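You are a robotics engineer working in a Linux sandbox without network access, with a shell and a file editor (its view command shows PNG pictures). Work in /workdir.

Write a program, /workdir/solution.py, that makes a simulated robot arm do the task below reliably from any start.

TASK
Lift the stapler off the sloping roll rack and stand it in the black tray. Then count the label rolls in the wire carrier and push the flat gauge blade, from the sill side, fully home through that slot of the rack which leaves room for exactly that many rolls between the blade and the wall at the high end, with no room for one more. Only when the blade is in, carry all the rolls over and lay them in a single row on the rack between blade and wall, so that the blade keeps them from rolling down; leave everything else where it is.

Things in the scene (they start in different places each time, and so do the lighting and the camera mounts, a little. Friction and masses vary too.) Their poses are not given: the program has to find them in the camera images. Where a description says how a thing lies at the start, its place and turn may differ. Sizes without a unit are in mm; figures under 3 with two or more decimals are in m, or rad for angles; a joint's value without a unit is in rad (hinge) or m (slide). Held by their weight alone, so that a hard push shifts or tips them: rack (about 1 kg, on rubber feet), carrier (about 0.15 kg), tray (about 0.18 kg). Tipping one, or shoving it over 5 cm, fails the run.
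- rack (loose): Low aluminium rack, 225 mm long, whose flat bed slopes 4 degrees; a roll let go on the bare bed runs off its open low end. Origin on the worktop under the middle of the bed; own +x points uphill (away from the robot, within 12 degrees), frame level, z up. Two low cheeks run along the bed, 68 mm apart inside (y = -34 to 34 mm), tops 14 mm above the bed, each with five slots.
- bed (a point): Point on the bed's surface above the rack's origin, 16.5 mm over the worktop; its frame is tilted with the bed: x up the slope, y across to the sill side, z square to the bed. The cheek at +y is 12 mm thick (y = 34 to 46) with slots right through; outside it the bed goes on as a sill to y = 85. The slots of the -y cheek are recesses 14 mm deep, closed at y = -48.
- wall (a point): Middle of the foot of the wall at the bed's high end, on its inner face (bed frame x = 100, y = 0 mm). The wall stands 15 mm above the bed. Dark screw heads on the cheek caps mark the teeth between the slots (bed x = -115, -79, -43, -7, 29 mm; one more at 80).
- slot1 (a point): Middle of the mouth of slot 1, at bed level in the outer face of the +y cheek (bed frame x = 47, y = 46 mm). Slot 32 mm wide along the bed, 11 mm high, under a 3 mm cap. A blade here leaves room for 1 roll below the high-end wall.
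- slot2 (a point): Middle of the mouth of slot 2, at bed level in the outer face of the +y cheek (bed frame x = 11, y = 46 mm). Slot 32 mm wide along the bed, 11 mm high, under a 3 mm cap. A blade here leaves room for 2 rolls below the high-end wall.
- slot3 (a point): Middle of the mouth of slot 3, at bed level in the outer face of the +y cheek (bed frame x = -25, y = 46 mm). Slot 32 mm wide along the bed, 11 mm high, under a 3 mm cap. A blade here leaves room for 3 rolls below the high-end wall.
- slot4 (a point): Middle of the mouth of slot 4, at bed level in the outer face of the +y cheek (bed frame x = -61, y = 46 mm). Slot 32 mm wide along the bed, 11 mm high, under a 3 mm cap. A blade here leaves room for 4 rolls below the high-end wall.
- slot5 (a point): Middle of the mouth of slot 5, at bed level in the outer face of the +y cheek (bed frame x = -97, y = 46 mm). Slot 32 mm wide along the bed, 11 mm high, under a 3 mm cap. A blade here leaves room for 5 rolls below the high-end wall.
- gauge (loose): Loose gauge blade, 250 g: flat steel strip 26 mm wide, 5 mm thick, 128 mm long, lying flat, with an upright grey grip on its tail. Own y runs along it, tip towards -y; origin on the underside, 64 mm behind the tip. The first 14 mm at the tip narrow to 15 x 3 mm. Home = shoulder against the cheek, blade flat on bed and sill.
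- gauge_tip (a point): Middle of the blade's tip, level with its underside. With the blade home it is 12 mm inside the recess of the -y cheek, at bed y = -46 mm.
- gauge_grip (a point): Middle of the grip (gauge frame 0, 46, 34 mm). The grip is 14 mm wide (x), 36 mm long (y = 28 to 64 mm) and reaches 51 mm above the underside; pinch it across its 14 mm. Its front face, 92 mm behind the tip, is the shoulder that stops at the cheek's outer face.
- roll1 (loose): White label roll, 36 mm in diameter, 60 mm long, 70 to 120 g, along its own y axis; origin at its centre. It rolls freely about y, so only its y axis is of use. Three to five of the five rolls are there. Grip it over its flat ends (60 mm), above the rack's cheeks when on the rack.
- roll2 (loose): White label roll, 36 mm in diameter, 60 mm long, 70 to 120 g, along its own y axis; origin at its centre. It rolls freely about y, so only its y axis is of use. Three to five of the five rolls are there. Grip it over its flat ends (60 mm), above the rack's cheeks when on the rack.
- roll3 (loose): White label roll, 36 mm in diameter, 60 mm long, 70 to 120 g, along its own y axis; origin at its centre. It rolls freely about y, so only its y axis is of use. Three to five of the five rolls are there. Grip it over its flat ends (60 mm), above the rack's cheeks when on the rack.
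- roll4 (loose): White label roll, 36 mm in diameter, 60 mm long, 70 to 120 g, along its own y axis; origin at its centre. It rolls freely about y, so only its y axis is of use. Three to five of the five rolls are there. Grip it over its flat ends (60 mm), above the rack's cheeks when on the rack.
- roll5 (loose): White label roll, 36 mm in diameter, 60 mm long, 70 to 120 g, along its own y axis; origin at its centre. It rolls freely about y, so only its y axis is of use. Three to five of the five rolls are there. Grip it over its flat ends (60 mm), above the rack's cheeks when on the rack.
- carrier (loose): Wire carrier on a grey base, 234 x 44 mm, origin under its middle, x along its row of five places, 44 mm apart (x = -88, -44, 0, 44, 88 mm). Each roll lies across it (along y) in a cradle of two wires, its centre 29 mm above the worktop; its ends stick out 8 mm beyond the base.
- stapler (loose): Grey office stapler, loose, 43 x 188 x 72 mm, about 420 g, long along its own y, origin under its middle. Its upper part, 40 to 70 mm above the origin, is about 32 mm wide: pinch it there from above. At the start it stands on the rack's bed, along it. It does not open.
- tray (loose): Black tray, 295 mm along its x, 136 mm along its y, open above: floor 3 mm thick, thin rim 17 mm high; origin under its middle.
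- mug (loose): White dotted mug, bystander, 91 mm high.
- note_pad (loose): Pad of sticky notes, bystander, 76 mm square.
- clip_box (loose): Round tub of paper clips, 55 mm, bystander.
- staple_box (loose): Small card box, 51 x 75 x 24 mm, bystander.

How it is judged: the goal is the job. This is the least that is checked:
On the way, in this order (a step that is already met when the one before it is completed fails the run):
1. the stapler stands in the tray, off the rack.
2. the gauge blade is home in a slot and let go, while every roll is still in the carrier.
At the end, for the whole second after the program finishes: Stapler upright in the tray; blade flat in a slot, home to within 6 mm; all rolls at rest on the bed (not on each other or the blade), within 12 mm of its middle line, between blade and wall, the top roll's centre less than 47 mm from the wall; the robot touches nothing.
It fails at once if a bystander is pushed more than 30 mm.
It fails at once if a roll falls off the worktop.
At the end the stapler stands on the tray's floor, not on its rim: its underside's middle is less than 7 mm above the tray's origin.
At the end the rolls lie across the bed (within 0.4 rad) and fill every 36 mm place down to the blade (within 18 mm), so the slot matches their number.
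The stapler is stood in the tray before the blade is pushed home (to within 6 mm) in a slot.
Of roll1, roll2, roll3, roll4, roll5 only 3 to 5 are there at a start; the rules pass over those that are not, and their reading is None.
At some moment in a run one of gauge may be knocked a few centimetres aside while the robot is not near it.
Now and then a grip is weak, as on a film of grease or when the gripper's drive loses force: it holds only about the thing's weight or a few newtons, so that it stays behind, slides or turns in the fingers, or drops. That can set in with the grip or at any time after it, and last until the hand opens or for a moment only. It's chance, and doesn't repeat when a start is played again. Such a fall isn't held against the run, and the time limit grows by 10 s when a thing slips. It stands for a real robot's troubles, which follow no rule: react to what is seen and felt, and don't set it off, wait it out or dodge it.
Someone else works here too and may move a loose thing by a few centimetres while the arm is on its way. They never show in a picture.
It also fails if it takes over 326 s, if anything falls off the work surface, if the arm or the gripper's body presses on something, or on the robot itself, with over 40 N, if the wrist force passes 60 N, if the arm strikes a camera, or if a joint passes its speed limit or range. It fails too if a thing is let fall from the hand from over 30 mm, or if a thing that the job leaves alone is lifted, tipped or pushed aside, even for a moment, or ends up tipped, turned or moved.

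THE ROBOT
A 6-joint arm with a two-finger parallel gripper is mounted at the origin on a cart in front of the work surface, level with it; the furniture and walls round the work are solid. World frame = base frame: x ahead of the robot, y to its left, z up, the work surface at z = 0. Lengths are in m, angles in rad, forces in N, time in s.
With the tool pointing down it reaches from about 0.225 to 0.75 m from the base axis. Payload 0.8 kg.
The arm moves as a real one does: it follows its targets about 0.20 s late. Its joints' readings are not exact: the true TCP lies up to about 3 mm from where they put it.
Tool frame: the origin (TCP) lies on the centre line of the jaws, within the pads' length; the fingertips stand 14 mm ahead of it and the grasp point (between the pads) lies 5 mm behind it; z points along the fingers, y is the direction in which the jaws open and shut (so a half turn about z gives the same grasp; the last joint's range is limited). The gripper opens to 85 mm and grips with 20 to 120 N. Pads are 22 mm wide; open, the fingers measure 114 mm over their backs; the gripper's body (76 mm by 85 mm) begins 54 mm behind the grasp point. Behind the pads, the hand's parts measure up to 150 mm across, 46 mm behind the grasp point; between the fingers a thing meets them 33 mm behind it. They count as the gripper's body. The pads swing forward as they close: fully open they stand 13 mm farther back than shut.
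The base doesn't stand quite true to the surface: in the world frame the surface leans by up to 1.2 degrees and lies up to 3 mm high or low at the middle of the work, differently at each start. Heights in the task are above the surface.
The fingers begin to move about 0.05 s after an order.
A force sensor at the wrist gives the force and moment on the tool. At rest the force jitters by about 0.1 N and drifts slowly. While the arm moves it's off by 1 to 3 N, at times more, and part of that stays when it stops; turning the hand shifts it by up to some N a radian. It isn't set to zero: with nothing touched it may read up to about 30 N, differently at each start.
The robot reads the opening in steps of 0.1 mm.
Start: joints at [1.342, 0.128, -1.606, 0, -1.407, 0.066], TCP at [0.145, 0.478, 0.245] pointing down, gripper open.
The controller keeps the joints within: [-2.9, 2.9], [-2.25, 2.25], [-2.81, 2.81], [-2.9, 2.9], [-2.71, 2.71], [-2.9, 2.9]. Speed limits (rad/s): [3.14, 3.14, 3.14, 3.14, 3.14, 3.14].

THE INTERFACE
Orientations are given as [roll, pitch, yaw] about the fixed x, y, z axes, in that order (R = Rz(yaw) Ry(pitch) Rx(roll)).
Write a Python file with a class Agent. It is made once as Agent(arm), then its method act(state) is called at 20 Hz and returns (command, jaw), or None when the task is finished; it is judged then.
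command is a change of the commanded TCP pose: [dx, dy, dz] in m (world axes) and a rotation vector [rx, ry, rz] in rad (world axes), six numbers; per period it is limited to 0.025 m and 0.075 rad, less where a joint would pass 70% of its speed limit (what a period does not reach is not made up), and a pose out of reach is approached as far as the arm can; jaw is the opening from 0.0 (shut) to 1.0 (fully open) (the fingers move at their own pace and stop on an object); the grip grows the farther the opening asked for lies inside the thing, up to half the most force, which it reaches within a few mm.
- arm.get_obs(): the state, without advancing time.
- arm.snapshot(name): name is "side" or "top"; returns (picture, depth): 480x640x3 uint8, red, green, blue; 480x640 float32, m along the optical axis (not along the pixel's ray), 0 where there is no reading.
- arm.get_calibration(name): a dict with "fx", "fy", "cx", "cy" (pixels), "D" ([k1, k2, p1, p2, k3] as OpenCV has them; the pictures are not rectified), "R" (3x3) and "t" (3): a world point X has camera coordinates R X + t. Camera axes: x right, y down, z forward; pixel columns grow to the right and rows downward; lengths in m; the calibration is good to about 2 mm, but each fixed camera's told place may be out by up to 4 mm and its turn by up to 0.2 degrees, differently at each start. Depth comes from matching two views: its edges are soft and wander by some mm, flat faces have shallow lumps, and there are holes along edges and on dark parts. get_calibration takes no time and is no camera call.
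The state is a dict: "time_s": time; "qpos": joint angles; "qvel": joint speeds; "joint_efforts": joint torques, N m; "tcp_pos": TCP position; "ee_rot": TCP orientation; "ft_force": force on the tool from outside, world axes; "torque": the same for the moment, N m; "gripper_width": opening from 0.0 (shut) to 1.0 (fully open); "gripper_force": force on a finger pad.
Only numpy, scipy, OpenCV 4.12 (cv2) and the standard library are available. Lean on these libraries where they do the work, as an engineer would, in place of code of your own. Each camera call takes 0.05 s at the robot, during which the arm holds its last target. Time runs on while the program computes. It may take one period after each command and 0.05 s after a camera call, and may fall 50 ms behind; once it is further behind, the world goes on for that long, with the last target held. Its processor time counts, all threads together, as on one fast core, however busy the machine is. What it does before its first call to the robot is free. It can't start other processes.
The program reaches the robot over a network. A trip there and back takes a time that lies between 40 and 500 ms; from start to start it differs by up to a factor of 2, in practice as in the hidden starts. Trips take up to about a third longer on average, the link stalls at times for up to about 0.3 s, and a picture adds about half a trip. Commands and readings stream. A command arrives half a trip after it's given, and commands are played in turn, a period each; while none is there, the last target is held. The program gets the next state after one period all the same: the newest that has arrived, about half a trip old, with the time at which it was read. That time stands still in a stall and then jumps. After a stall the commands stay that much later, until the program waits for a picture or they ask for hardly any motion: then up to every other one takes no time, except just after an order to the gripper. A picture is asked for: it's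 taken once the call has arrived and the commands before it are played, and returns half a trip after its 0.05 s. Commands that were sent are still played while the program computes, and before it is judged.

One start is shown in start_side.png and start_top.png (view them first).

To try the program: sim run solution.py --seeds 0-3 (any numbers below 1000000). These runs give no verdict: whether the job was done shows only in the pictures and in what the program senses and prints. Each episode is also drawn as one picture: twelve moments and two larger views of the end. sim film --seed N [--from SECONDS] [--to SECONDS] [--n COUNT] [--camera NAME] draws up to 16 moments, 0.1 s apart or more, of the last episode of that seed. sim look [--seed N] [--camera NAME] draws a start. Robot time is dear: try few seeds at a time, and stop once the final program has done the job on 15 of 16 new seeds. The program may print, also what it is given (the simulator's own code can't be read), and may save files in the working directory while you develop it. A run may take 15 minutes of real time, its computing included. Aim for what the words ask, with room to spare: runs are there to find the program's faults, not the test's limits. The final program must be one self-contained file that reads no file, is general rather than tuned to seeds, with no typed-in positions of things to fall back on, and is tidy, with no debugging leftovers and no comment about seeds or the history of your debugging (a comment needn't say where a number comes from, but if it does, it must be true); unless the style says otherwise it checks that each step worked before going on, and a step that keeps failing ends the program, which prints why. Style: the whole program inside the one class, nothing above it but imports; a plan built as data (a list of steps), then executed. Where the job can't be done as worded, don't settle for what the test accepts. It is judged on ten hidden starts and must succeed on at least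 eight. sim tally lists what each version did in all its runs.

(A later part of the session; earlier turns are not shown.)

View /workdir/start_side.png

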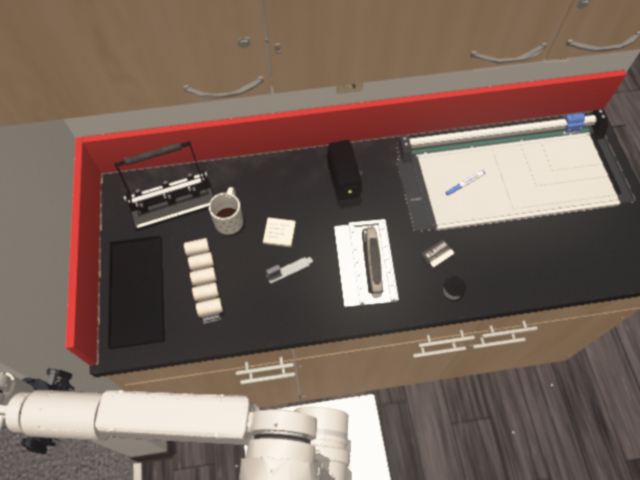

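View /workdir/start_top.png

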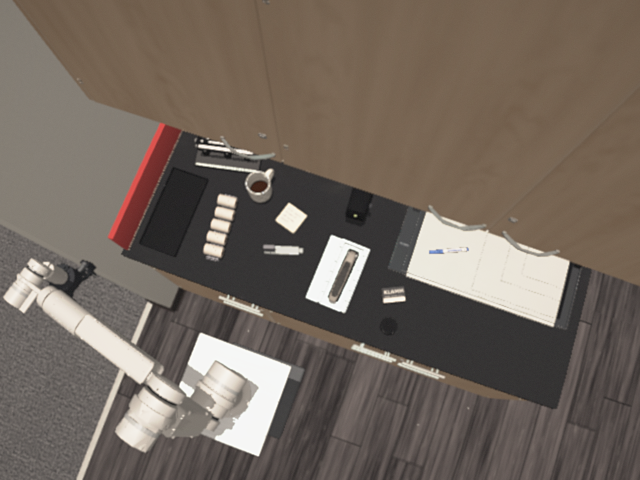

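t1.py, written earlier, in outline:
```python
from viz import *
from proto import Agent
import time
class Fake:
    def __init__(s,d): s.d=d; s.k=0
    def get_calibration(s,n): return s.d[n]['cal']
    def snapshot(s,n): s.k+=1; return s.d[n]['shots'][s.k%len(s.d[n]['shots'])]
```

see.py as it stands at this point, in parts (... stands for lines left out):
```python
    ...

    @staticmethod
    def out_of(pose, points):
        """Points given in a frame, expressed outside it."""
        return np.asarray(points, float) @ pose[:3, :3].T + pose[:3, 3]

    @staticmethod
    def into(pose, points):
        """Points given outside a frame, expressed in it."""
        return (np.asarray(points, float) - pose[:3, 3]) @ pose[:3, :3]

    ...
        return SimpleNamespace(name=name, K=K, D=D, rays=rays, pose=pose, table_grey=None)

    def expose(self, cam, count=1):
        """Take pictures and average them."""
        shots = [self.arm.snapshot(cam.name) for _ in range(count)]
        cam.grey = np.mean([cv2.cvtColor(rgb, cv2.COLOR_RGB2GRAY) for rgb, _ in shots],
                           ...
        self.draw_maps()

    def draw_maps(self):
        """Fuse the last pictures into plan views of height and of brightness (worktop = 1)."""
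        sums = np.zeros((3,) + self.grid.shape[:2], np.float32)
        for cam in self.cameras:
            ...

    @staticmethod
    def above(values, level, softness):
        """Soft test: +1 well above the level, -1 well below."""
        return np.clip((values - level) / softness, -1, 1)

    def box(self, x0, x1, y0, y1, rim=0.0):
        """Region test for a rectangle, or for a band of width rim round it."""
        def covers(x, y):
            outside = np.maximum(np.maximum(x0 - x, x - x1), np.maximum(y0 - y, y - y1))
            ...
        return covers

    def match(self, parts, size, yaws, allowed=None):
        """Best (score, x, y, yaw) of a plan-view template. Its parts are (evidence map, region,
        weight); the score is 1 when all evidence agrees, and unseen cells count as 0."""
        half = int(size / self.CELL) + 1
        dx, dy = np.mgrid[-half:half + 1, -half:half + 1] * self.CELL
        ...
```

```bash
cd /workdir; cat > solution.py <<'E'
from types import SimpleNamespace

import cv2
import numpy as np
from scipy import ndimage, optimize
from scipy.spatial.transform import Rotation


class Agent:
    """Stands the stapler in the tray, slides the gauge into the rack and lays the rolls above it.

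    The job is a list of steps, each with an action and a test. After every action the arm
    withdraws, looks, and takes up the first step whose test is not met. Actions are generators
    that yield one command per period. Lengths are in m. Poses are 4x4 matrices in the table
    frame: the world frame tilted and raised so that the worktop is z = 0.
    """

    class Setback(Exception):
        """An action did not go as expected; the scene has to be looked at afresh."""

    TRIES = 5
    PERIOD = 0.05

    # Arm and hand.
    SPEED, ACCELERATION, TURN_SPEED = 0.38, 1.0, 1.2
    FULL_OPENING = 0.085
    FINGERTIP = 0.014                   # ahead of the TCP, jaws shut
    HOVER = 0.135                       # TCP height at which the open hand clears the things
    VANTAGE = (0.28, -0.05, HOVER)      # folded back, so that the cameras see the work
    WRIST_REACH = 0.13                  # how far left of the TCP the wrist needs room

    # Plan-view maps.
    AREA = ((0.30, 0.72), (-0.45, 0.49))
    CELL = 0.003
    CEILING = 0.11                      # anything higher is the arm or furniture

    # Rack, in the bed frame. An outline edge is (start, end, outward normal).
    BED_HEIGHT, BED_SLOPE = 0.0165, np.radians(4.0)
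    TOP_SLOT, CHEEK_FACE, SILL_EDGE = 0.047, 0.046, 0.085
    RACK_BOX = (-0.119, 0.109, -0.053, 0.086)
    RACK_EDGES = (((-0.110, 0.086, 0.0), (0.100, 0.086, 0.0), (0, 1, 0)),
                  ((-0.110, -0.053, 0.014), (0.100, -0.053, 0.014), (0, -1, 0)),
                  ((0.1087, -0.046, 0.015), (0.1087, 0.040, 0.015), (1, 0, 0)),
                  ((0.1087, 0.055, 0.0), (0.1087, 0.080, 0.0), (1, 0, 0)),
                  ((-0.119, -0.028, 0.0), (-0.119, 0.028, 0.0), (-1, 0, 0)),
                  ((-0.119, 0.052, 0.0), (-0.119, 0.080, 0.0), (-1, 0, 0)))

    # Gauge, in its own frame.
    GAUGE_TIP, GAUGE_SHOULDER = -0.064, 0.028
    GAUGE_HOME = CHEEK_FACE - GAUGE_SHOULDER
    GAUGE_BOX = (-0.013, 0.013, -0.064, 0.064)
    GAUGE_EDGES = (((0.013, -0.045, 0.005), (0.013, 0.015, 0.005), (1, 0, 0)),
                   ((-0.013, -0.045, 0.005), (-0.013, 0.015, 0.005), (-1, 0, 0)),
                   ((-0.004, -0.064, 0.003), (0.004, -0.064, 0.003), (0, -1, 0)))
    GAUGE_PINCH = (0.0, 0.046, 0.029)

    # Rolls, in a frame at the centre.
    ROLL_RADIUS, ROLL_LENGTH, ROLL_IN_CARRIER = 0.018, 0.060, 0.029
    ROLL_PITCH = 2 * ROLL_RADIUS
    ROLL_PAST_SLOT = 0.0255             # from the slot's middle to a roll resting on the blade's edge
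    ROLL_GAP = 0.005                    # half the play in a full row
    ROLL_PINCH = (0.0, 0.0, 0.010)      # keeps the fingertips above the cheeks

    # Stapler, in a frame under its middle with x along it.
    STAPLER_BOX = (-0.094, 0.094, -0.022, 0.022)
    STAPLER_PINCH = (0.0, 0.0, 0.048)
    TRAY_FLOOR = 0.003

    def __init__(self, arm):
        self.arm = arm
        self.cameras = [self.make_camera(name) for name in ("side", "top")]
        (x0, x1), (y0, y1) = self.AREA
        x, y = np.mgrid[x0:x1:self.CELL, y0:y1:self.CELL]
        self.grid = np.dstack([x, y, np.zeros_like(x)])
        self.table = None               # table frame in the world
        self.target = None              # commanded TCP pose
        self.jaw = 1.0
        self.held = None
        self.worktop_felt = False
        self.roll_count = None
        self.gauge_pushed_home = False
        self.job = self.run()

    def act(self, state):
        self.state = state
        command = next(self.job, None)
        return None if command is None else (command, self.jaw)

    # ------------------------------------------------------------------ the plan

    def build_plan(self):
        def step(name, action, done):
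            return SimpleNamespace(name=name, action=action, done=done, tries=0)

        return [
            step("feel the worktop", self.feel_worktop, lambda: self.worktop_felt),
            step("stand the stapler in the tray", self.move_stapler, self.stapler_in_tray),
            step("count the rolls", self.count_rolls, lambda: self.roll_count is not None),
            step("push the gauge home", self.insert_gauge, self.gauge_is_home),
        ] + [
            step(f"lay roll {k}", self.lay_roll, lambda k=k: self.laid >= min(k, self.roll_count))
            for k in range(1, 6)
        ]

    def run(self):
        plan = self.build_plan()
        try:
            self.first_survey()
            yield from self.leave_start()
            while True:
                yield from self.survey()
                step = next((step for step in plan if not step.done()), None)
                if step is None:
                    self.say(f"done: {self.laid} rolls lie between blade and wall")
                    return
                if step.tries == self.TRIES:
                    raise self.Setback(f"could not {step.name} in {self.TRIES} tries")
                step.tries += 1
                self.say(step.name)
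                try:
                    yield from step.action()
                except self.Setback as setback:
                    self.say(f"setback: {setback}")
                    yield from self.recover()
        except self.Setback as setback:
            self.say(f"giving up: {setback}")

    def say(self, text):
        print(f"[{self.state['time_s']:6.1f} s] {text}")

    def require(self, condition, complaint):
        if not condition:
            raise self.Setback(complaint)

    # ------------------------------------------------------------------ surveying

    def first_survey(self):
        """Level the cameras on the worktop, make them agree on the rack, find the side wall."""
        self.table = self.level_cameras()
        self.target = self.tcp()
        rough = self.match_rack()
        fits = [self.fit_outline([cam], self.bed_frame, rough, lambda cam: self.RACK_EDGES)
                for cam in self.cameras]
        self.require(all(fit is not None for fit in fits), "the rack's outline is not visible")
        for cam, fit in zip(self.cameras, fits):
            cam.pose[:2, 3] += (np.mean(fits, axis=0) - fit)[:2]
        self.rack = self.bed_frame(*np.mean(fits, axis=0))
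        side = self.cameras[0]
        x, y, z = side.points[side.depth > 0].T
        wall = y[(x > 0.35) & (x < 0.55) & (y > 0) & (z > 0.25) & (z < 0.45)]
        self.wall_y = np.median(wall) if len(wall) > 100 else np.inf
        self.relief = self.height.copy()

    def leave_start(self):
        """Swing away from the side wall before reaching forward."""
        yield from self.move(self.frame(0.0, 0.0, 0.0, -0.2) @ self.moved(self.target, [0, -0.08, 0]))
        yield from self.move(self.tool(self.frame(*self.VANTAGE)))

    def survey(self):
        """Withdraw to the vantage pose and find everything again."""
        yield from self.rise(self.HOVER)
        yield from self.move(self.tool(self.frame(*self.VANTAGE)))
        yield from self.settle()
        self.look(2)
        self.relief = np.where(self.seen, self.height, self.relief)
        self.find_rack()
        self.tray = self.find_tray()
        self.stapler = self.find_stapler()
        self.gauge = self.find_gauge()
        self.laid = self.count_laid()

    # ------------------------------------------------------------------ worktop

    def feel_worktop(self):
        """Touch a clear spot near the rack, to fix the worktop's height in the arm's own terms."""
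        clear = self.seen & (np.abs(self.height) < 0.010) & (self.shade < 1.4) & (self.shade > 0.45)
        room = np.minimum(ndimage.distance_transform_edt(clear) * self.CELL, 0.07)
        away = np.linalg.norm(self.grid - (self.rack[:3, 3] + self.tray[:3, 3]) / 2, axis=2)
        x, y, _ = self.grid.reshape(-1, 3)[np.argmax(room - 0.1 * away)]
        self.jaw = 0.0
        yield from self.move(self.tool(self.frame(x, y, self.HOVER)))
        yield from self.move(self.tool(self.frame(x, y, self.FINGERTIP + 0.012)))
        touch = yield from self.feel([x, y, self.FINGERTIP - 0.012], 3.0, 0.0013)
        self.require(touch, "the worktop is not where the cameras put it")
        error = touch.position[2] - self.FINGERTIP
        self.table = self.table @ self.frame(0.0, 0.0, error)
        self.target = self.moved(self.target, [0, 0, -error])
        self.worktop_felt = True
        self.say(f"worktop {error*1000:.1f}")  # DEV

    # ------------------------------------------------------------------ stapler

    def stapler_in_tray(self):
        if self.stapler is None or self.tray is None:
            return False
        corners = self.into(self.tray, self.corners(self.stapler, self.STAPLER_BOX))
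        return bool(np.all(np.abs(corners[:, :2]) < [0.1475, 0.068]))

    def stand_in_tray(self):
        """Where the stapler goes: mid-tray, or off to one side if the wrist needs the room."""
        excess = self.tray[1, 3] + self.WRIST_REACH - self.wall_y
        self.require(excess < 0.05, "the tray is too close to the wall for the wrist")
        return self.tray @ self.frame(0.0, -np.clip(excess, 0.0, 0.032), self.TRAY_FLOOR)

    def move_stapler(self):
        self.require(self.stapler is not None, "no upright stapler is to be seen")
        self.require(self.tray is not None, "the tray is not to be seen")
        stapler = self.stapler
        yield from self.pick("stapler", stapler, self.STAPLER_PINCH, 0.0, 0.032, 0.085, 0.045,
                             self.find_stapler)
        stand = self.stand_in_tray()
        side = np.sign(stand[1, 3] - stapler[1, 3])
        via = self.moved(stand, [0, stapler[1, 3] + side * 0.15 - stand[1, 3], 0])
        route = [via, stand] if abs(stand[1, 3] - stapler[1, 3]) > 0.2 else [stand]
        yield from self.carry(stapler, route, self.STAPLER_BOX, 0.065)
        for last_try in (False, True):
            yield from self.settle()
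            self.look()
            tray = self.find_tray(near=self.tray)
            if tray is not None and self.distance(tray, self.tray) > 0.010:
                self.tray = tray
                stand = self.stand_in_tray()
                yield from self.bring(self.at_height(stand, self.held_pose()[2, 3]))
            yield from self.bring(self.moved(stand, [0, 0, 0.020]))
            yield from self.lower_onto(stand, 5.0, 0.002)
            if self.held_pose()[2, 3] < stand[2, 3] + 0.008 or last_try:
                break
            yield from self.bring(self.moved(stand, [0, 0, 0.060]))
        self.say(f"stapler z {(self.held_pose()[2, 3]-stand[2,3])*1000:.1f}")  # DEV
        yield from self.release(0.065)

    # ------------------------------------------------------------------ gauge

    def slot_x(self):
        return self.TOP_SLOT - self.ROLL_PITCH * (self.roll_count - 1)

    def in_slot(self, y, z=0.0, dx=0.0):
        """Pose of the gauge in line with its slot, its origin at bed y and z."""
        return self.rack @ self.frame(self.slot_x() + dx, y, z)

    def gauge_is_home(self):
        if self.gauge is None or not self.gauge_pushed_home:
            return False
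        x, y, _ = self.into(self.in_slot(self.GAUGE_HOME), self.gauge[:3, 3])
        self.say(f"gauge off home {x*1000:.1f} {y*1000:.1f}")  # DEV
        return abs(x) < 0.008 and abs(y) < 0.004

    def insert_gauge(self):
        self.require(self.gauge is not None, "the gauge is not to be seen lying flat")
        self.gauge_pushed_home = False
        gauge = self.gauge
        x, y, _ = self.into(self.in_slot(0.0), gauge[:3, 3])
        inside = self.on_rack(gauge, self.GAUGE_TIP) and y + self.GAUGE_TIP < self.CHEEK_FACE + 0.003
        turn = np.pi / 2 if self.yaw_of(gauge) < 1.2 else -np.pi / 2
        yield from self.pick("gauge", gauge, self.GAUGE_PINCH, turn, 0.014, 0.060, 0.028,
                             self.find_gauge)
        if inside:
            yield from self.bring(gauge @ self.frame(0.0, 0.0, 0.002))
            if abs(x) > 0.008:
                raise self.Setback("the blade is in the wrong slot")
        else:
            yield from self.line_up_gauge(gauge)
        yield from self.push_gauge()
        yield from self.lower_onto(self.rack @ self.frame(*self.gauge_on_bed()[:2]), 4.0, 0.001)
        self.say(f"gauge down {self.gauge_on_bed()*1000}")  # DEV
        yield from self.release(0.040)
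        self.gauge_pushed_home = True

    def gauge_on_bed(self):
        return self.into(self.rack, self.held_pose()[:3, 3])

    def gauge_station(self):
        """A pose over the bare worktop beside the sill, the blade pointing at the rack."""
        x, y, _ = self.out_of(self.rack, [-0.05, self.SILL_EDGE + 0.085, 0.0])
        return self.frame(x, y, 0.022, self.yaw_of(self.rack))

    def line_up_gauge(self, start):
        """Calibrate the cameras on the held blade, then rest its tip on the sill before the slot."""
        station = self.gauge_station()
        pinch = self.frame(*self.GAUGE_PINCH)
        turned = station @ pinch @ self.frame(0.0, 0.0, 0.0, -0.7) @ np.linalg.inv(pinch)
        yield from self.carry(start, [turned], self.GAUGE_BOX, station[2, 3])
        sightings = []
        for pose in (turned, station):
            yield from self.bring(pose)
            yield from self.settle()
            self.look(2)
            sightings += self.sight_blade(pose)
        self.calibrate(sightings)
        self.draw_maps()
        self.find_rack()
        before_mouth = self.CHEEK_FACE + 0.008 - self.GAUGE_TIP
        yield from self.bring(self.in_slot(self.SILL_EDGE + 0.018 - self.GAUGE_TIP, 0.012))
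        yield from self.bring(self.in_slot(before_mouth, 0.012))
        yield from self.bring(self.in_slot(before_mouth, 0.005))
        touch = yield from self.lower_onto(self.in_slot(before_mouth), 2.0, 0.0008)
        self.say(f"sill {self.gauge_on_bed()*1000} {touch}")  # DEV
        self.require(touch, "the blade does not meet the sill")
        yield from self.bring(self.held_pose() @ self.frame(0.0, 0.0, 0.0025))

    def sight_blade(self, pose):
        """Per camera: how far the blade's tip is seen from where the arm puts it."""
        tip = [0.0, self.GAUGE_TIP + 0.030, 0.005]
        sightings, heights = [], []
        for index, cam in enumerate(self.cameras):
            fit = self.fit_outline([cam], lambda x, y, yaw: self.frame(x, y, pose[2, 3], yaw),
                                   [*pose[:2, 3], self.yaw_of(pose)], lambda cam: self.GAUGE_EDGES)
            if fit is None:
                continue
            seen = self.frame(fit[0], fit[1], pose[2, 3], fit[2])
            sightings.append((index, pose[:2, 1], (self.out_of(seen, tip) - self.out_of(pose, tip))[:2]))
            spine = self.out_of(seen, np.linspace([0, -0.045, 0.005], [0, -0.005, 0.005], 20))
            pixels = self.project(cam, spine)
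            heights += list(self.sample(cam.points[..., 2], pixels) - spine[:, 2])
            self.say(f"blade {cam.name} {sightings[-1][2]*1000} yaw {fit[2]-self.yaw_of(pose):.4f} h {np.median(heights[-20:])*1000:.1f}")  # DEV
        self.require(sightings, "the blade is not to be seen in the hand")
        self.require(np.median(heights) > -0.010, "the blade has sagged in the fingers")
        return sightings

    def calibrate(self, sightings):
        """Split the sightings into a shift of each camera and the gauge's offset in the fingers."""
        design = np.zeros((len(sightings), 2, 5))
        for rows, (index, along, _) in zip(design, sightings):
            rows[:, 2 * index:2 * index + 2] = np.eye(2)
            rows[:, 4] = along
        design, errors = design.reshape(-1, 5), np.ravel([error for _, _, error in sightings])
        solution, _, rank, _ = np.linalg.lstsq(design, errors, rcond=None)
        self.say(f"calib {solution*1000} res {(design@solution-errors)*1000}")  # DEV
        self.require(rank == 5 and np.abs(design @ solution - errors).max() < 0.002,
                     "the blade has shifted in the fingers")
        for index, cam in enumerate(self.cameras):
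            cam.pose[:2, 3] -= solution[2 * index:2 * index + 2]
        self.held.grasp = self.frame(0.0, -solution[4]) @ self.held.grasp

    def push_gauge(self):
        """Push until the shoulder stops it, trying a little to either side if it catches before."""
        x0, _, z = self.gauge_on_bed() - [self.slot_x(), 0.0, 0.0]
        for dx in (0.0, 0.002, -0.002, 0.004, -0.004):
            y = self.gauge_on_bed()[1]
            yield from self.bring(self.in_slot(y, z, x0 + dx))
            touch = None
            for end, lead in ((0.075, 0.002), (0.034, 0.005), (self.GAUGE_HOME - 0.005, 0.0015)):
                if end < y and not touch:
                    touch = yield from self.feel(self.hand_at(self.in_slot(end, z, x0 + dx))[:3, 3],
                                                 4.0, lead)
            y = self.gauge_on_bed()[1]
            self.say(f"push {self.gauge_on_bed()*1000} {touch}")  # DEV
            if y < self.GAUGE_HOME + 0.005:
                yield from self.bring(self.held_pose() @ self.frame(0.0, 0.0003))
                return
            yield from self.bring(self.in_slot(y + 0.004, z, x0 + dx))
        raise self.Setback("the blade jams short of home")

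    # ------------------------------------------------------------------ rolls

    def count_rolls(self):
        first = len(self.find_rolls())
        yield from self.settle()
        self.look(2)
        self.require(len(self.find_rolls()) == first and 3 <= first <= 5, "the count is not certain")
        self.roll_count = first
        self.say(f"{first} rolls: the blade goes into slot {first}")

    def place_x(self, index):
        """Bed x of the roll that rests index places above the blade."""
        return self.slot_x() + self.ROLL_PAST_SLOT + self.ROLL_PITCH * index

    def lay_roll(self):
        rolls = self.find_rolls()
        self.require(rolls, "no roll is left to be seen")
        roll = min(rolls, key=lambda r: (abs(r[2, 3] - self.ROLL_IN_CARRIER) < 1e-6, r[0, 3]))
        yield from self.pick("roll", roll, self.ROLL_PINCH, 0.0, self.ROLL_LENGTH, 0.085, 0.020,
                             lambda: self.find_roll_near(roll))
        entry_x = max(self.place_x(self.laid), self.slot_x() + 0.05)
        entry = self.rack @ self.frame(entry_x, 0.14)
        box = (-0.022, 0.022, -0.050, 0.050)
        yield from self.carry(roll, [entry], box, 0.056, underside=self.ROLL_RADIUS)
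        yield from self.settle()
        self.look()
        self.find_rack()
        laid = self.count_laid()
        self.require(laid < self.roll_count, "the row is full")
        x = self.place_x(laid) + self.ROLL_GAP
        height = max(self.into(self.rack, self.held_pose()[:3, 3])[2], 0.060)
        yield from self.bring(self.rack @ self.frame(max(x, entry_x), 0.14, height))
        yield from self.bring(self.rack @ self.frame(max(x, entry_x), 0.0, height))
        yield from self.seat_roll(x)
        yield from self.release(0.074)

    def seat_roll(self, x):
        """Lower the roll onto the bed, stepping aside from a neighbour, the wall or a cheek."""
        y = 0.0
        yield from self.bring(self.rack @ self.frame(x, y, self.ROLL_RADIUS + 0.022))
        for _ in range(6):
            touch = yield from self.lower_onto(self.rack @ self.frame(x, y, self.ROLL_RADIUS), 3.0, 0.002)
            height = self.into(self.rack, self.held_pose()[:3, 3])[2]
            self.say(f"seat {(height-self.ROLL_RADIUS)*1000:.1f} {touch}")  # DEV
            if not touch or height < self.ROLL_RADIUS + 0.003:
                return
            force, torque = touch.force @ self.rack[:3, :3], touch.torque @ self.rack[:3, :3]
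            lever = (torque[0] - 0.17 * force[1]) / max(force[2], 1.0)
            if abs(force[0]) > 0.5 * force[2]:
                x += 0.002 * np.sign(force[0])
            elif abs(lever) > 0.015:
                y -= 0.003 * np.sign(lever)
            else:
                return
            yield from self.bring(self.held_pose() @ self.frame(0.0, 0.0, 0.003))
            yield from self.bring(self.rack @ self.frame(x, y, height + 0.003))
        raise self.Setback("the roll does not go down onto the bed")

    # ------------------------------------------------------------------ handling

    def pick(self, name, pose, pinch, turn, width, opening, depth, find_again):
        """Grip a thing at its pinch point, after a last look from close by."""
        grasp = self.tool(self.frame(*pinch, turn))
        hand = pose @ grasp
        lookout = self.tool(self.frame(hand[0, 3], min(hand[1, 3] + 0.09, self.wall_y - 0.16),
                                       self.HOVER + 0.01, self.yaw_of(hand)))
        self.jaw = opening / self.FULL_OPENING
        yield from self.move(lookout)
        yield from self.settle()
        self.look()
        again = find_again()
        self.say(f"again {None if again is None else (again[:3,3]-pose[:3,3])*1000}")  # DEV
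        self.require(again is None or self.distance(again, pose) < 0.009, f"the {name} has moved")
        above = hand @ self.frame(0.0, 0.0, -depth)
        yield from self.move(self.at_height(above, max(above[2, 3] + 0.015, 0.10)))
        yield from self.move(above)
        touch = yield from self.feel(hand[:3, 3], 6.0, 0.003)
        self.require(not touch, f"the fingers met something on the way to the {name}")
        yield from self.work_jaws(0.0)
        found = self.state["gripper_width"] * self.FULL_OPENING
        self.say(f"grip {found*1000:.1f} {self.state['gripper_force']:.1f}")  # DEV
        self.require(abs(found - width) < 0.007, f"the {name} is not between the fingers")
        self.held = SimpleNamespace(name=name, grasp=grasp, width=found, origin=pose)

    def held_pose(self):
        return self.target @ np.linalg.inv(self.held.grasp)

    def hand_at(self, pose):
        return pose @ self.held.grasp

    def bring(self, pose):
        yield from self.move(self.hand_at(pose))

    def carry(self, start, route, box, least, underside=0.0):
        """Lift the held thing and take it along the route, no higher than what lies beneath asks."""
        stops = [start] + route
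        swept = np.zeros(self.height.shape, np.uint8)
        for a, b in zip(stops, stops[1:]):
            outline = np.vstack([self.corners(pose, box, 0.006) for pose in (a, b)])
            cv2.fillConvexPoly(swept, cv2.convexHull(self.cells(outline)), 1)
        cv2.fillConvexPoly(swept, self.cells(self.corners(start, box, 0.015)), 0)
        tallest = np.max(self.relief[swept > 0], initial=0.0)
        height = max(least, 1.2 * tallest + 0.005, start[2, 3] - underside + 0.02) + underside
        self.say(f"carry {height*1000:.0f} tallest {tallest*1000:.0f}")  # DEV
        yield from self.bring(start @ self.frame(0.0, 0.0, height - start[2, 3]))
        yield from self.settle(0.003)
        for pose in route:
            yield from self.bring(self.at_height(pose, height))

    def lower_onto(self, pose, limit, lead):
        """Lower the held thing until it is borne, at most 3 mm below the given pose."""
        return (yield from self.feel(self.hand_at(pose @ self.frame(0.0, 0.0, -0.003))[:3, 3],
                                     limit, lead))

    def release(self, opening):
        self.held = None
        yield from self.work_jaws(opening)
        yield from self.move(self.target @ self.frame(0.0, 0.0, -0.04))

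    def recover(self):
        """Free the hand: a thing still held is put down, not dropped."""
        try:
            if self.held is not None:
                yield from self.put_back()
        except self.Setback:
            if self.held is not None:
                raise
        yield from self.release(min(self.state["gripper_width"] * self.FULL_OPENING + 0.03,
                                    self.FULL_OPENING))

    def put_back(self):
        """Set the gauge down beside the sill, anything else where it came from."""
        pose = self.held_pose()
        if self.held.name == "gauge":
            x, y, z = self.gauge_on_bed()
            if self.on_rack(pose, self.GAUGE_TIP):
                yield from self.bring(pose @ self.frame(0.0, self.SILL_EDGE + 0.085 - y))
            place = self.at_height(self.gauge_station(), 0.0)
            height = max(self.held_pose()[2, 3], 0.022)
        else:
            place, height = self.held.origin, 0.10
        yield from self.bring(self.at_height(self.held_pose(), height))
        yield from self.bring(self.at_height(place, height))
        yield from self.bring(self.moved(place, [0, 0, 0.022]))
        yield from self.lower_onto(place, 12.0, 0.002)

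    # ------------------------------------------------------------------ motion

    def tcp(self):
        pose = self.frame(*self.state["tcp_pos"])
        pose[:3, :3] = Rotation.from_euler("xyz", self.state["ee_rot"]).as_matrix()
        return np.linalg.inv(self.table) @ pose

    def wrench(self):
        return np.array([self.state["ft_force"], self.state["torque"]]) @ self.table[:3, :3]

    def tick(self, shift=(0.0, 0.0, 0.0), turn=(0.0, 0.0, 0.0)):
        """One period: move the commanded pose, and watch that a held thing is still there."""
        self.target = self.moved(self.target, shift)
        self.target[:3, :3] = Rotation.from_rotvec(turn).as_matrix() @ self.target[:3, :3]
        yield np.ravel(np.array([shift, turn]) @ self.table[:3, :3].T)
        if self.held and self.state["gripper_width"] * self.FULL_OPENING < self.held.width - 0.007:
            name, self.held = self.held.name, None
            raise self.Setback(f"the {name} slipped out of the fingers")

    def move(self, pose):
        """Command a smooth straight move; the arm is still catching up when this returns."""
        shift = pose[:3, 3] - self.target[:3, 3]
        turn = Rotation.from_matrix(pose[:3, :3] @ self.target[:3, :3].T).as_rotvec()
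        length, angle = np.linalg.norm(shift), np.linalg.norm(turn)
        duration = np.pi * max(length / self.SPEED / 2, np.sqrt(length / self.ACCELERATION / 2),
                               angle / self.TURN_SPEED / 2, np.sqrt(angle / 8))
        phase = np.linspace(0.0, np.pi, int(duration / self.PERIOD) + 2)
        for share in np.diff(-np.cos(phase)) / 2:
            yield from self.tick(share * shift, share * turn)

    def rise(self, height):
        if self.target[2, 3] < height:
            yield from self.move(self.at_height(self.target, height))

    def settle(self, tolerance=0.0004):
        """Wait for the arm to reach the commanded pose."""
        for _ in range(50):
            error = np.linalg.inv(self.tcp()) @ self.target
            if (np.linalg.norm(error[:3, 3]) < tolerance
                    and Rotation.from_matrix(error[:3, :3]).magnitude() < 8 * tolerance):
                return
            yield from self.tick()
        self.require(np.linalg.norm(error[:3, 3]) < 0.003, "the arm does not reach its target")

    def feel(self, goal, limit, lead):
        """Creep towards a point; on a force over the limit stop and return the touch, else None.

        The command never runs more than lead ahead of the measured position, which bounds the
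        force of a contact however late the readings are."""
        yield from self.settle()
        readings = []
        for _ in range(4):
            yield from self.tick()
            readings.append(self.wrench())
        zero = np.mean(readings, axis=0)
        axis = goal - self.target[:3, 3]
        axis /= np.linalg.norm(axis)
        for _ in range(600):
            position = self.tcp()[:3, 3]
            readings.append(self.wrench())
            force, torque = np.mean(readings[-2:], axis=0) - zero
            ahead = (self.target[:3, 3] - position) @ axis
            if np.linalg.norm(force) > limit:
                yield from self.tick(-ahead * axis)
                return SimpleNamespace(position=position, force=force, torque=torque)
            left = (goal - self.target[:3, 3]) @ axis
            if left < 1e-6 and ahead < 0.0004:
                return None
            yield from self.tick(axis * np.clip(min(left, lead - ahead), 0.0, lead / 5))
        raise self.Setback("the arm does not get any farther")

    def work_jaws(self, opening):
        """Order an opening and wait until the fingers have come to rest."""
        self.jaw = opening / self.FULL_OPENING
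        widths = {}
        first = self.state["gripper_width"]
        for _ in range(40):
            yield from self.tick()
            widths[self.state["time_s"]] = self.state["gripper_width"]
            recent = list(widths.values())[-4:]
            if len(recent) == 4 and np.ptp(recent) < 0.004 and abs(recent[-1] - first) > 0.02:
                return

    # ------------------------------------------------------------------ geometry

    @staticmethod
    def frame(x, y, z=0.0, yaw=0.0, pitch=0.0):
        """Pose moved to (x, y, z), turned about z, then about its own y."""
        pose = np.eye(4)
        pose[:3, :3] = Rotation.from_euler("ZY", [yaw, pitch]).as_matrix()
        pose[:3, 3] = x, y, z
        return pose

    def bed_frame(self, x, y, yaw):
        return self.frame(x, y, self.BED_HEIGHT, yaw, -self.BED_SLOPE)

    @staticmethod
    def tool(pose):
        """The TCP pose that points down a frame's z axis, with the jaws along its y."""
        return pose @ np.diag([1.0, -1.0, -1.0, 1.0])

    @staticmethod
    def moved(pose, shift):
        pose = pose.copy()
        pose[:3, 3] += shift
        return pose

    def at_height(self, pose, z):
        return self.moved(pose, [0.0, 0.0, z - pose[2, 3]])

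    @staticmethod
    def out_of(pose, points):
        """Points given in a frame, expressed outside it."""
        return np.asarray(points, float) @ pose[:3, :3].T + pose[:3, 3]

    @staticmethod
    def into(pose, points):
        """Points given outside a frame, expressed in it."""
        return (np.asarray(points, float) - pose[:3, 3]) @ pose[:3, :3]

    @staticmethod
    def yaw_of(pose):
        return np.arctan2(pose[1, 0], pose[0, 0])

    @staticmethod
    def distance(a, b):
        return np.linalg.norm(a[:2, 3] - b[:2, 3])

    def corners(self, pose, box, margin=0.0):
        x0, x1, y0, y1 = np.add(box, [-margin, margin, -margin, margin])
        return self.out_of(pose, [[x0, y0, 0], [x1, y0, 0], [x1, y1, 0], [x0, y1, 0]])

    def cells(self, points):
        """Map (column, row) of points."""
        return np.rint((points - self.grid[0, 0])[:, 1::-1] / self.CELL).astype(np.int32)

    @staticmethod
    def box(x0, x1, y0, y1, rim=0.0):
        """Region test for a rectangle, or for a band of width rim round it."""
        def covers(x, y):
            outside = np.maximum(np.maximum(x0 - x, x - x1), np.maximum(y0 - y, y - y1))
            return (outside > 0) & (outside <= rim) if rim else outside <= 0
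        return covers

    def region(self, pose, box):
        """Map cells under a rectangle given in a frame."""
        local = self.into(pose, self.grid + [0.0, 0.0, pose[2, 3]])
        return self.box(*box)(local[..., 0], local[..., 1])

    def on_rack(self, pose, y=0.0):
        """Whether the point at y on a frame's y axis lies over the rack."""
        return bool(self.box(*self.RACK_BOX)(*self.into(self.rack, self.out_of(pose, [0, y, 0]))[:2]))

    # ------------------------------------------------------------------ cameras

    def make_camera(self, name):
        cal = self.arm.get_calibration(name)
        K = np.array([[cal["fx"], 0, cal["cx"]], [0, cal["fy"], cal["cy"]], [0, 0, 1.0]])
        D = np.asarray(cal["D"], float)
        pixels = np.mgrid[:480, :640][::-1].reshape(2, -1).T.astype(np.float32)
        rays = cv2.undistortPoints(pixels[:, None], K, D).reshape(480, 640, 2)
        rays = np.dstack([rays, np.ones((480, 640), np.float32)])
        pose = np.eye(4)
        pose[:3, :3] = np.transpose(cal["R"])
        pose[:3, 3] = -pose[:3, :3] @ cal["t"]
        return SimpleNamespace(name=name, K=K, D=D, rays=rays, pose=pose)

    def expose(self, cam, count):
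        """Take pictures and average them."""
        shots = [self.arm.snapshot(cam.name) for _ in range(count)]
        cam.grey = np.mean([cv2.cvtColor(rgb, cv2.COLOR_RGB2GRAY) for rgb, _ in shots],
                           axis=0, dtype=np.float32)
        readings = np.maximum(sum(depth > 0 for _, depth in shots), 1)
        cam.depth = (sum(depth for _, depth in shots) / readings).astype(np.float32)

    def unproject(self, cam):
        """Give every pixel its 3-D point (on the worktop if it has no depth) and sort the pixels."""
        rays = cv2.transform(cam.rays, cam.pose[:3, :3])
        eye = cam.pose[:3, 3].astype(np.float32)
        depth = np.where(cam.depth > 0, cam.depth, -eye[2] / rays[..., 2])
        cam.points = rays * depth[..., None] + eye
        x, y, z = cv2.split(cam.points)
        cam.hidden = cv2.dilate((z > self.CEILING).astype(np.uint8), np.ones((7, 7), np.uint8))
        (x0, x1), (y0, y1) = self.AREA
        cam.inside = (x > x0) & (x < x1) & (y > y0) & (y < y1) & (z > -0.025) & (cam.hidden == 0)

    def project(self, cam, points):
        local = self.into(cam.pose, np.reshape(points, (-1, 3)))
        pixels = cv2.projectPoints(local, np.zeros(3), np.zeros(3), cam.K, cam.D)[0]
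        return pixels.reshape(np.shape(points)[:-1] + (2,))

    @staticmethod
    def sample(image, pixels):
        return ndimage.map_coordinates(image, [pixels[..., 1], pixels[..., 0]], order=1,
                                       output=np.float32)

    def level_cameras(self):
        """Fit the worktop in each camera and make it that camera's z = 0; return the table frame."""
        def plane_frame(plane):
            pose = self.frame(0.0, 0.0, plane[2])
            pose[:3, :3] = Rotation.from_rotvec([plane[1], -plane[0], 0.0]).as_matrix()
            return pose

        planes = []
        for cam in self.cameras:
            self.expose(cam, 3)
            self.unproject(cam)
            low = cam.inside & (cam.depth > 0) & (cam.points[..., 2] < 0.025)
            cam.table_grey = float(np.median(cam.grey[low]))
            points = cam.points[low & (np.abs(cam.grey / cam.table_grey - 1) < 0.2)][::3]
            design = np.c_[points[:, :2], np.ones(len(points))]
            planes.append(self.robust_solve(design, points[:, 2], 0.003))
            cam.pose = np.linalg.inv(plane_frame(planes[-1])) @ cam.pose
        self.draw_maps()
        return plane_frame(np.mean(planes, axis=0))

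    @staticmethod
    def robust_solve(design, values, noise):
        return optimize.least_squares(lambda p: design @ p - values, np.zeros(design.shape[1]),
                                      lambda p: design, loss="soft_l1", f_scale=noise).x

    def look(self, count=1):
        for cam in self.cameras:
            self.expose(cam, count)
        self.draw_maps()

    def draw_maps(self):
        """Fuse the last pictures into plan views of height and of brightness (worktop = 1)."""
        sums = np.zeros((3,) + self.grid.shape[:2], np.float32)
        for cam in self.cameras:
            self.unproject(cam)
            use = cam.inside & ((cam.depth > 0) | (cam.grey < cam.table_grey))
            points = cam.points[use]
            index = np.ravel_multi_index(self.cells(points).T[::-1], sums.shape[1:], mode="clip")
            for total, values in zip(sums, (None, points[:, 2], cam.grey[use] / cam.table_grey)):
                total += np.bincount(index, values, total.size).reshape(total.shape)
        weight, height, shade = (cv2.GaussianBlur(total, (0, 0), 0.8) for total in sums)
        self.seen = weight > 0.2
        self.height = self.seen * height / np.maximum(weight, 0.2)
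        self.shade = self.seen * shade / np.maximum(weight, 0.2)

    # ------------------------------------------------------------------ finding things

    @staticmethod
    def above(values, level, softness):
        """Soft test: +1 well above the level, -1 well below."""
        return np.clip((values - level) / softness, -1, 1)

    def match(self, parts, size, yaws, allowed=None):
        """Best (score, x, y, yaw) of a plan-view template. Its parts are (evidence map, region,
        weight); the score is 1 when all evidence agrees, and unseen cells count as 0."""
        half = int(size / self.CELL) + 1
        dx, dy = np.mgrid[-half:half + 1, -half:half + 1] * self.CELL
        allowed = np.ones_like(self.seen) if allowed is None else allowed
        if not allowed.any():
            return -1.0, 0.0, 0.0, 0.0
        window = tuple(slice(max(index.min() - half, 0), index.max() + half + 1)
                       for index in np.nonzero(allowed))
        layers = [(evidence * self.seen)[window].astype(np.float32) for evidence, _, _ in parts]
        total = sum(weight for _, _, weight in parts)
        results = []
        for yaw in yaws:
            x, y = dx * np.cos(yaw) + dy * np.sin(yaw), dy * np.cos(yaw) - dx * np.sin(yaw)
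            score = np.where(allowed[window], 0.0, -9.0)
            for layer, (_, region, weight) in zip(layers, parts):
                kernel = region(x, y).astype(np.float32)
                kernel *= weight / total / kernel.sum()
                score += cv2.filter2D(layer, -1, kernel, borderType=cv2.BORDER_CONSTANT)
            cell = np.unravel_index(np.argmax(score), score.shape)
            results.append((float(score[cell]), *self.grid[window][cell][:2], yaw))
        return max(results)

    def around(self, pose, radius):
        return np.linalg.norm(self.grid[..., :2] - pose[:2, 3], axis=2) < radius

    def find_edges(self, cam, pose, edges, reach):
        """Points along a bright thing's edges, their normals, and how far outward of each
        the picture darkens most steeply. Hidden and faint points are left out."""
        points, normals = [], []
        for start, end, normal in edges:
            count = int(np.linalg.norm(np.subtract(end, start)) / 0.004) + 3
            points += list(np.linspace(start, end, count))
            normals += [normal] * count
        points, normals = np.array(points), np.array(normals, float)
        steps = np.arange(-reach - 0.003, reach + 0.0031, 0.001)
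        lines = points[:, None] + steps[:, None] * normals[:, None]
        pixels = self.project(cam, self.out_of(pose, lines))
        profile = self.sample(cam.grey, pixels) / cam.table_grey
        fall = -ndimage.gaussian_filter1d(profile, 1.5, axis=1, order=1)
        peak = 3 + np.argmax(fall[:, 3:-3], axis=1)
        before, at, after = (fall[np.arange(len(peak)), peak + k] for k in (-1, 0, 1))
        offset = steps[peak] + 0.0005 * (after - before) / np.maximum(2 * at - before - after, 1e-6)
        good = ((at > 0.07) & (at >= before) & (at >= after)
                & (self.sample(cam.hidden, pixels).max(axis=1) == 0))
        return points[good], normals[good], offset[good]

    def fit_outline(self, cameras, make_frame, guess, edges_for):
        """Refine (x, y, yaw) on a thing's outline; None if too little of it shows."""
        guess = np.array(guess, float)
        for reach in (0.012, 0.007, 0.004):
            pose = make_frame(*guess)
            found = [self.find_edges(cam, pose, edges_for(cam), reach) for cam in cameras]
            points, normals, offset = (np.concatenate(column) for column in zip(*found))
            if np.abs(normals[:, :2]).sum(axis=0).min() < 3 or len(points) < 12:
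                return None
            design = np.c_[normals[:, :2], np.cross(points, normals)[:, 2]]
            step = self.robust_solve(design, offset, 0.0005)
            guess += [*(pose[:2, :2] @ step[:2]), step[2]]
        return guess

    def match_rack(self, allowed=None):
        bright = self.above(self.shade, 1.7, 0.4)
        score, *guess = self.match([(bright, self.box(-0.102, 0.090, -0.036, 0.069, 0.014), 1),
                                    (-bright, self.box(*self.RACK_BOX, 0.012), 1)],
                                   0.17, np.radians(np.arange(-24, 25, 4)), allowed)
        self.dbg["rack"] = round(score, 2)  # DEV
        self.require(score > 0.35, "the rack is not to be seen")
        return guess

    def find_rack(self):
        fit = self.fit_outline(self.cameras, self.bed_frame,
                               self.match_rack(self.around(self.rack, 0.07)),
                               lambda cam: self.RACK_EDGES)
        self.require(fit is not None, "the rack's outline is not visible")
        self.say(f"rack {fit*1000}")  # DEV
        self.rack = self.bed_frame(*fit)

    def above_support(self):
        """Map of the height over the rack's bed where there is rack, else over the worktop."""
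        bed = self.BED_HEIGHT + self.into(self.rack, self.grid)[..., 0] * np.sin(self.BED_SLOPE)
        return self.height - bed * self.region(self.rack, self.RACK_BOX)

    def resting_frame(self, x, y, yaw, z=0.0):
        """Pose of a thing z above the bed if it is over the rack, else above the worktop."""
        if not self.on_rack(self.frame(x, y)):
            return self.frame(x, y, z, yaw)
        u, v, _ = self.into(self.rack, [x, y, self.BED_HEIGHT + z])
        return self.rack @ self.frame(u, v, z, yaw - self.yaw_of(self.rack))

    def find_tray(self, near=None):
        dark = -self.above(self.shade, 0.8, 0.12) * (self.height < 0.025)
        score, x, y, yaw = self.match([(dark, self.box(-0.132, 0.132, -0.053, 0.053, 0.014), 1),
                                       (-dark, self.box(-0.149, 0.149, -0.070, 0.070, 0.012), 1)],
                                      0.185, np.radians(np.arange(-18, 19, 3)),
                                      None if near is None else self.around(near, 0.07))
        self.dbg["tray"] = np.round([score, x, y, yaw], 3)  # DEV
        return self.frame(x, y, 0.0, yaw) if score > 0.3 else None

    def find_stapler(self):
        height = self.above_support()
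        tall = self.above(height, 0.048, 0.012)
        parts = [(tall, self.box(-0.070, 0.070, -0.008, 0.008), 2),
                 (-self.above(height, 0.030, 0.015), self.box(-0.098, 0.098, -0.024, 0.024, 0.009), 1),
                 (self.above(height, 0.030, 0.015), self.box(-0.088, 0.088, -0.012, 0.012), 1)]
        score, x, y, yaw = self.match(parts, 0.115, np.radians(np.arange(-90, 90, 10)), tall > 0)
        score, x, y, yaw = self.match(parts, 0.115, yaw + np.radians(np.arange(-6, 7, 1.5)),
                                      self.around(self.frame(x, y), 0.02))
        self.dbg["stapler"] = np.round([score, x, y, yaw], 3)  # DEV
        return self.resting_frame(x, y, yaw) if score > 0.55 else None

    def find_gauge(self):
        height = self.above_support()
        bright = self.above(self.shade, 1.7, 0.4)
        parts = [(bright, self.box(-0.009, 0.009, -0.058, 0.024), 1),
                 (-bright, self.box(-0.015, 0.015, -0.066, 0.064, 0.009), 1),
                 (self.above(height, 0.022, 0.008), self.box(-0.005, 0.005, 0.034, 0.058), 1),
                 (-self.above(height, 0.016, 0.008), self.box(-0.020, 0.020, -0.060, 0.015), 1)]
        score, x, y, yaw = self.match(parts, 0.085, np.radians(np.arange(-180, 180, 10)),
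                                      (bright > 0) & (self.height < 0.016))
        self.dbg["gauge"] = np.round([score, x, y, yaw], 3)  # DEV
        if score > 0.7:
            fit = self.fit_outline(self.cameras, lambda x, y, yaw: self.frame(x, y, 0.0, yaw),
                                   [x, y, yaw], lambda cam: self.GAUGE_EDGES)
            x, y, yaw = (x, y, yaw) if fit is None else fit
            return self.frame(x, y, 0.0, yaw)
        return self.find_gauge_on_rack(height)

    def find_gauge_on_rack(self, height):
        """The blade hardly shows on the rack, so go by its tall grey grip."""
        raised = self.above(height, 0.024, 0.008)
        parts = [(np.minimum(raised, -self.above(self.shade, 3.4, 0.4)), self.box(-0.005, 0.005, -0.014, 0.014), 2),
                 (-raised, self.box(-0.013, 0.013, -0.022, 0.022, 0.008), 1)]
        score, x, y, yaw = self.match(parts, 0.04, [self.yaw_of(self.rack)],
                                      self.region(self.rack, (-0.13, 0.12, 0.05, 0.20)))
        self.dbg["grip"] = np.round([score, x, y, yaw], 3)  # DEV
        if score < 0.5:
            return None
        u, v, _ = self.into(self.rack, [x, y, self.BED_HEIGHT + 0.04])
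        return self.rack @ self.frame(u, v - self.GAUGE_PINCH[1])

    def count_laid(self):
        """How many places in a row, from the blade up, hold a roll that lies flat on the bed."""
        if self.roll_count is None:
            return 0
        height = self.above_support()
        self.dbg["pen"] = []  # DEV
        for index in range(self.roll_count):
            place = self.rack @ self.frame(self.place_x(index), 0.0, 0.030)
            halves = [self.seen & self.region(place, (-0.009, 0.009, y, y + 0.018)) for y in (-0.022, 0.004)]
            if not all(half.any() for half in halves):
                return index
            tops = [np.median(height[half]) for half in halves]
            self.dbg["pen"].append([round(float(t) * 1000) for t in tops])  # DEV
            if min(tops) < 0.022 or max(tops) > 0.042:
                return index
        return self.roll_count

    def find_rolls(self, allowed=None):
        """Poses of the rolls that are not yet in the row."""
        height = self.above_support()
        raised = self.above(height, 0.024, 0.008)
        parts = [(np.minimum(raised, self.above(self.shade, 2.2, 0.5)), self.box(-0.009, 0.009, -0.024, 0.024), 4),
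                 (-raised, lambda x, y: (np.abs(x) < 0.012) & (np.abs(np.abs(y) - 0.039) < 0.005), 2),
                 (-self.above(height, 0.032, 0.010), lambda x, y: (np.abs(np.abs(x) - 0.022) < 0.002) & (np.abs(y) < 0.025), 1)]
        allowed = (raised > 0) & (self.shade > 2) & (True if allowed is None else allowed)
        allowed &= ndimage.maximum_filter(height * ~self.region(self.rack, self.RACK_BOX), 11) < 0.058
        if self.laid:
            allowed &= ~self.region(self.rack, (self.slot_x(), self.place_x(self.laid - 1) + 0.02, -0.04, 0.04))
        rolls = []
        self.dbg["rolls"] = []  # DEV
        while True:
            score, x, y, yaw = self.match(parts, 0.05, np.radians(np.arange(-90, 90, 10)), allowed)
            self.dbg["rolls"].append(round(score, 2))  # DEV
            if score < 0.65:
                return rolls
            rolls.append(self.refine_roll(x, y, yaw, height))
            allowed &= ~self.region(rolls[-1], (-0.028, 0.028, -0.045, 0.045)) & ~self.around(self.frame(x, y), 0.02)

    def find_roll_near(self, roll):
        return min(self.find_rolls(self.around(roll, 0.07)),
                   key=lambda other: self.distance(other, roll), default=None)

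    def refine_roll(self, x, y, yaw, height):
        """Fit a roll on the side and the end that face away from each camera: they are sharpest."""
        crest = self.seen & self.region(self.frame(x, y, 0.0, yaw), (-0.006, 0.006, -0.02, 0.02))
        z = np.median(height[crest]) + 0.003 - self.ROLL_RADIUS
        rough = self.resting_frame(x, y, yaw, z)
        if self.on_rack(rough):
            z = self.ROLL_RADIUS if z < 0.024 else z
        else:
            z = self.ROLL_RADIUS if z < 0.0225 else self.ROLL_IN_CARRIER
        rough = self.resting_frame(x, y, yaw, z)

        def edges_for(cam):
            ex, ey, ez = self.into(rough, cam.pose[:3, 3])
            normal = -np.sign(ex) * np.array([ez, 0.0, -ex]) / np.hypot(ex, ez)
            side, along = self.ROLL_RADIUS * normal, np.array([0.0, 0.024, 0.0])
            end = -np.sign(ey) * self.ROLL_LENGTH / 2
            return ((side - along, side + along, normal),
                    ((-0.006, end, 0.017), (0.006, end, 0.017), (0, np.sign(end), 0)))

        fit = None if self.on_rack(rough) else self.fit_outline(
            self.cameras, lambda x, y, yaw: self.frame(x, y, z, yaw), [x, y, yaw], edges_for)
        return rough if fit is None else self.frame(fit[0], fit[1], z, fit[2])
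E
cat > wrap.py <<'E'

_A=Agent
class Agent(_A):
    dbg={}
    def __init__(s,arm):
        np.set_printoptions(precision=2,suppress=True,linewidth=200)
        s.rec=dict(cal={n:arm.get_calibration(n) for n in('side','top')},looks=[],log=[])
        super().__init__(arm)
    def draw_maps(s):
        super().draw_maps()
        s.rec['looks'].append(dict(t=s.state['time_s'],cams=[(c.grey,c.depth,c.pose.copy(),c.table_grey) for c in s.cameras],attrs={k:getattr(s,k,None) for k in('rack','roll_count','laid','tray','target')}))
    def survey(s):
        s.dbg.clear()
        yield from super().survey()
        print('      ',{k:(np.array2string(v,precision=3) if isinstance(v,np.ndarray) else v) for k,v in s.dbg.items()})
    def act(s,st):
        try: r=super().act(st)
        except Exception:
            import traceback; print(traceback.format_exc()); r=None
        s.rec['log'].append((st['time_s'],*st['tcp_pos'],*st['ft_force'],*st['torque'],st['gripper_width'],st['gripper_force'],s.held is not None,*(s.target[:3,3] if s.target is not None else (0,0,0))))
        if r is None or st['time_s']>318:
            import pickle
            k='%d'%(abs(s.rec['cal']['side']['t'][0])*1e6); print('REC',k)
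            pickle.dump(s.rec,open('/workdir/data/r%s.pkl'%k,'wb')); return None
        return r
E
cat > off.py <<'E'
import numpy as np, pickle, cv2, warnings
from solution import Agent
from t1 import Fake, load, show
np.set_printoptions(precision=3,suppress=True,linewidth=200)
Agent.dbg={}
class RF:
    def __init__(s,r): s.r=r
    def get_calibration(s,n): return s.r['cal'][n]
def rec(k): return pickle.load(open('data/r%s.pkl'%k,'rb'))
def at(r,i):
    a=Agent(RF(r)); L=r['looks'][i]; a.state={'time_s':L['t']}
    for c,(g,d,p,tg) in zip(a.cameras,L['cams']): c.grey,c.depth,c.pose,c.table_grey=g,d,p.copy(),tg
    a.__dict__.update(L['attrs']); a.draw_maps(); return a
if __name__=='__main__':
  import time
  for i in range(6):
    a=Agent(Fake(load(i))); a.state=load(i)['st']; t=time.process_time(); a.first_survey(); a.look(2); a.laid=0; T=[time.process_time()-t]
    for f in (a.find_rack,a.find_tray,a.find_stapler,a.find_gauge,a.find_rolls):
        t=time.process_time(); r=f(); T.append(time.process_time()-t)
    print(a.wall_y,a.dbg,np.array(T)); r.sort(key=lambda p:p[0,3])
    R=np.array([[*p[:3,3]*1000,a.yaw_of(p)] for p in r]); print(R.round(2).tolist()); d=np.array([np.cos(np.median(R[:,3])),np.sin(np.median(R[:,3]))]); print('  pitch',np.diff(R[:,:2]@d))
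E
python3 off.py
```

```text
[   0.0 s] rack [ 504.998 -226.154 -194.898]
0.5244322 {'rack': 0.6, 'tray': array([ 0.818,  0.471,  0.366, -0.052]), 'stapler': array([ 0.936,  0.498, -0.228, -0.227]), 'gauge': array([0.888, 0.447, 0.096, 0.175]), 'rolls': [0.98, 0.95, 0.93, 0.92, 0.9, 0.81, 0.48]} [0.504 0.066 0.086 0.149 0.488 0.83 ]
[[429.72, 223.73, 29.0, 0.05], [474.03, 221.81, 29.0, 0.05], [517.66, 229.34, 29.0, 0.05], [557.74, -236.95, 60.0, 0.7], [561.48, 234.53, 29.0, 0.05], [607.27, 234.45, 29.0, 0.07]]
  pitch [44.148 43.969 15.244 28.789 45.723]
[   0.0 s] rack [ 491.519 -248.087 -162.975]
0.52624446 {'rack': 0.64, 'tray': array([0.711, 0.492, 0.369, 0.   ]), 'stapler': array([ 0.954,  0.486, -0.246, -0.175]), 'gauge': array([0.922, 0.477, 0.021, 0.   ]), 'rolls': [0.97, 0.94, 0.94, 0.93, 0.68, 0.46]} [0.515 0.074 0.087 0.161 0.597 0.747]
[[446.72, 222.03, 29.0, -0.17], [491.58, 220.65, 29.0, -0.16], [535.55, 213.23, 29.0, -0.15], [545.73, -251.96, 59.77, 0.7], [583.19, 205.52, 29.0, 0.02]]
  pitch [ 44.555  44.585  80.556 -32.296]
[   0.0 s] rack [ 502.261 -224.723   31.897]
0.5174923 {'rack': 0.57, 'tray': array([0.871, 0.474, 0.336, 0.   ]), 'stapler': array([ 0.962,  0.495, -0.222,  0.079]), 'gauge': array([0.884, 0.456, 0.039, 0.349]), 'rolls': [0.97, 0.96, 0.96, 0.95, 0.92, 0.75, 0.64]} [0.534 0.096 0.089 0.166 0.567 0.939]
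[[416.86, 172.91, 29.0, -0.1], [460.63, 164.23, 29.0, -0.11], [505.01, 163.01, 29.0, -0.08], [549.05, 160.87, 29.0, -0.09], [554.74, -222.01, 61.98, -0.7], [595.16, 158.83, 29.0, -0.03]]
  pitch [44.389 44.299 44.052 41.753  4.341]
[   0.0 s] rack [ 532.803 -238.319  178.268]
0.5153673 {'rack': 0.57, 'tray': array([0.867, 0.468, 0.396, 0.   ]), 'stapler': array([ 0.939,  0.528, -0.237,  0.175]), 'gauge': array([ 0.902,  0.468,  0.045, -0.349]), 'rolls': [0.98, 0.95, 0.94, 0.91, 0.79, 0.51]} [0.509 0.084 0.101 0.162 0.533 0.689]
[[480.7, 186.99, 29.0, -0.03], [524.74, 188.09, 29.0, -0.03], [568.6, 183.64, 29.0, -0.03], [587.72, -228.05, 60.5, -0.7], [614.46, 185.86, 29.0, -0.0]]
  pitch [43.983 43.978 31.024 14.747]
[   0.0 s] rack [ 514.665 -232.484 -167.783]
0.51916957 {'rack': 0.62, 'tray': array([0.83 , 0.486, 0.402, 0.   ]), 'stapler': array([ 0.932,  0.51 , -0.228, -0.175]), 'gauge': array([0.947, 0.501, 0.054, 0.   ]), 'rolls': [1.0, 0.99, 0.98, 0.75, 0.51]} [0.493 0.067 0.089 0.166 0.545 0.447]
[[384.73, 240.5, 29.0, -0.12], [471.95, 226.87, 29.0, -0.09], [563.22, 220.5, 29.0, -0.02], [569.73, -239.95, 60.9, -1.05]]
  pitch [88.171 91.434 55.178]
[   0.0 s] rack [ 491.201 -249.479  -84.845]
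0.52266324 {'rack': 0.58, 'tray': array([0.835, 0.468, 0.387, 0.   ]), 'stapler': array([ 0.959,  0.486, -0.243, -0.052]), 'gauge': array([ 0.906,  0.474, -0.063,  0.   ]), 'rolls': [0.99, 0.99, 0.97, 0.96, 0.75, 0.58]} [0.503 0.072 0.092 0.159 0.49  0.575]
[[404.2, 243.5, 29.0, -0.16], [492.43, 230.1, 29.0, -0.14], [537.12, 226.34, 29.0, -0.12], [542.74, -248.98, 63.93, -1.05], [583.67, 219.76, 29.0, -0.02]]
  pitch [ 89.234  44.777  71.507 -24.489]
```

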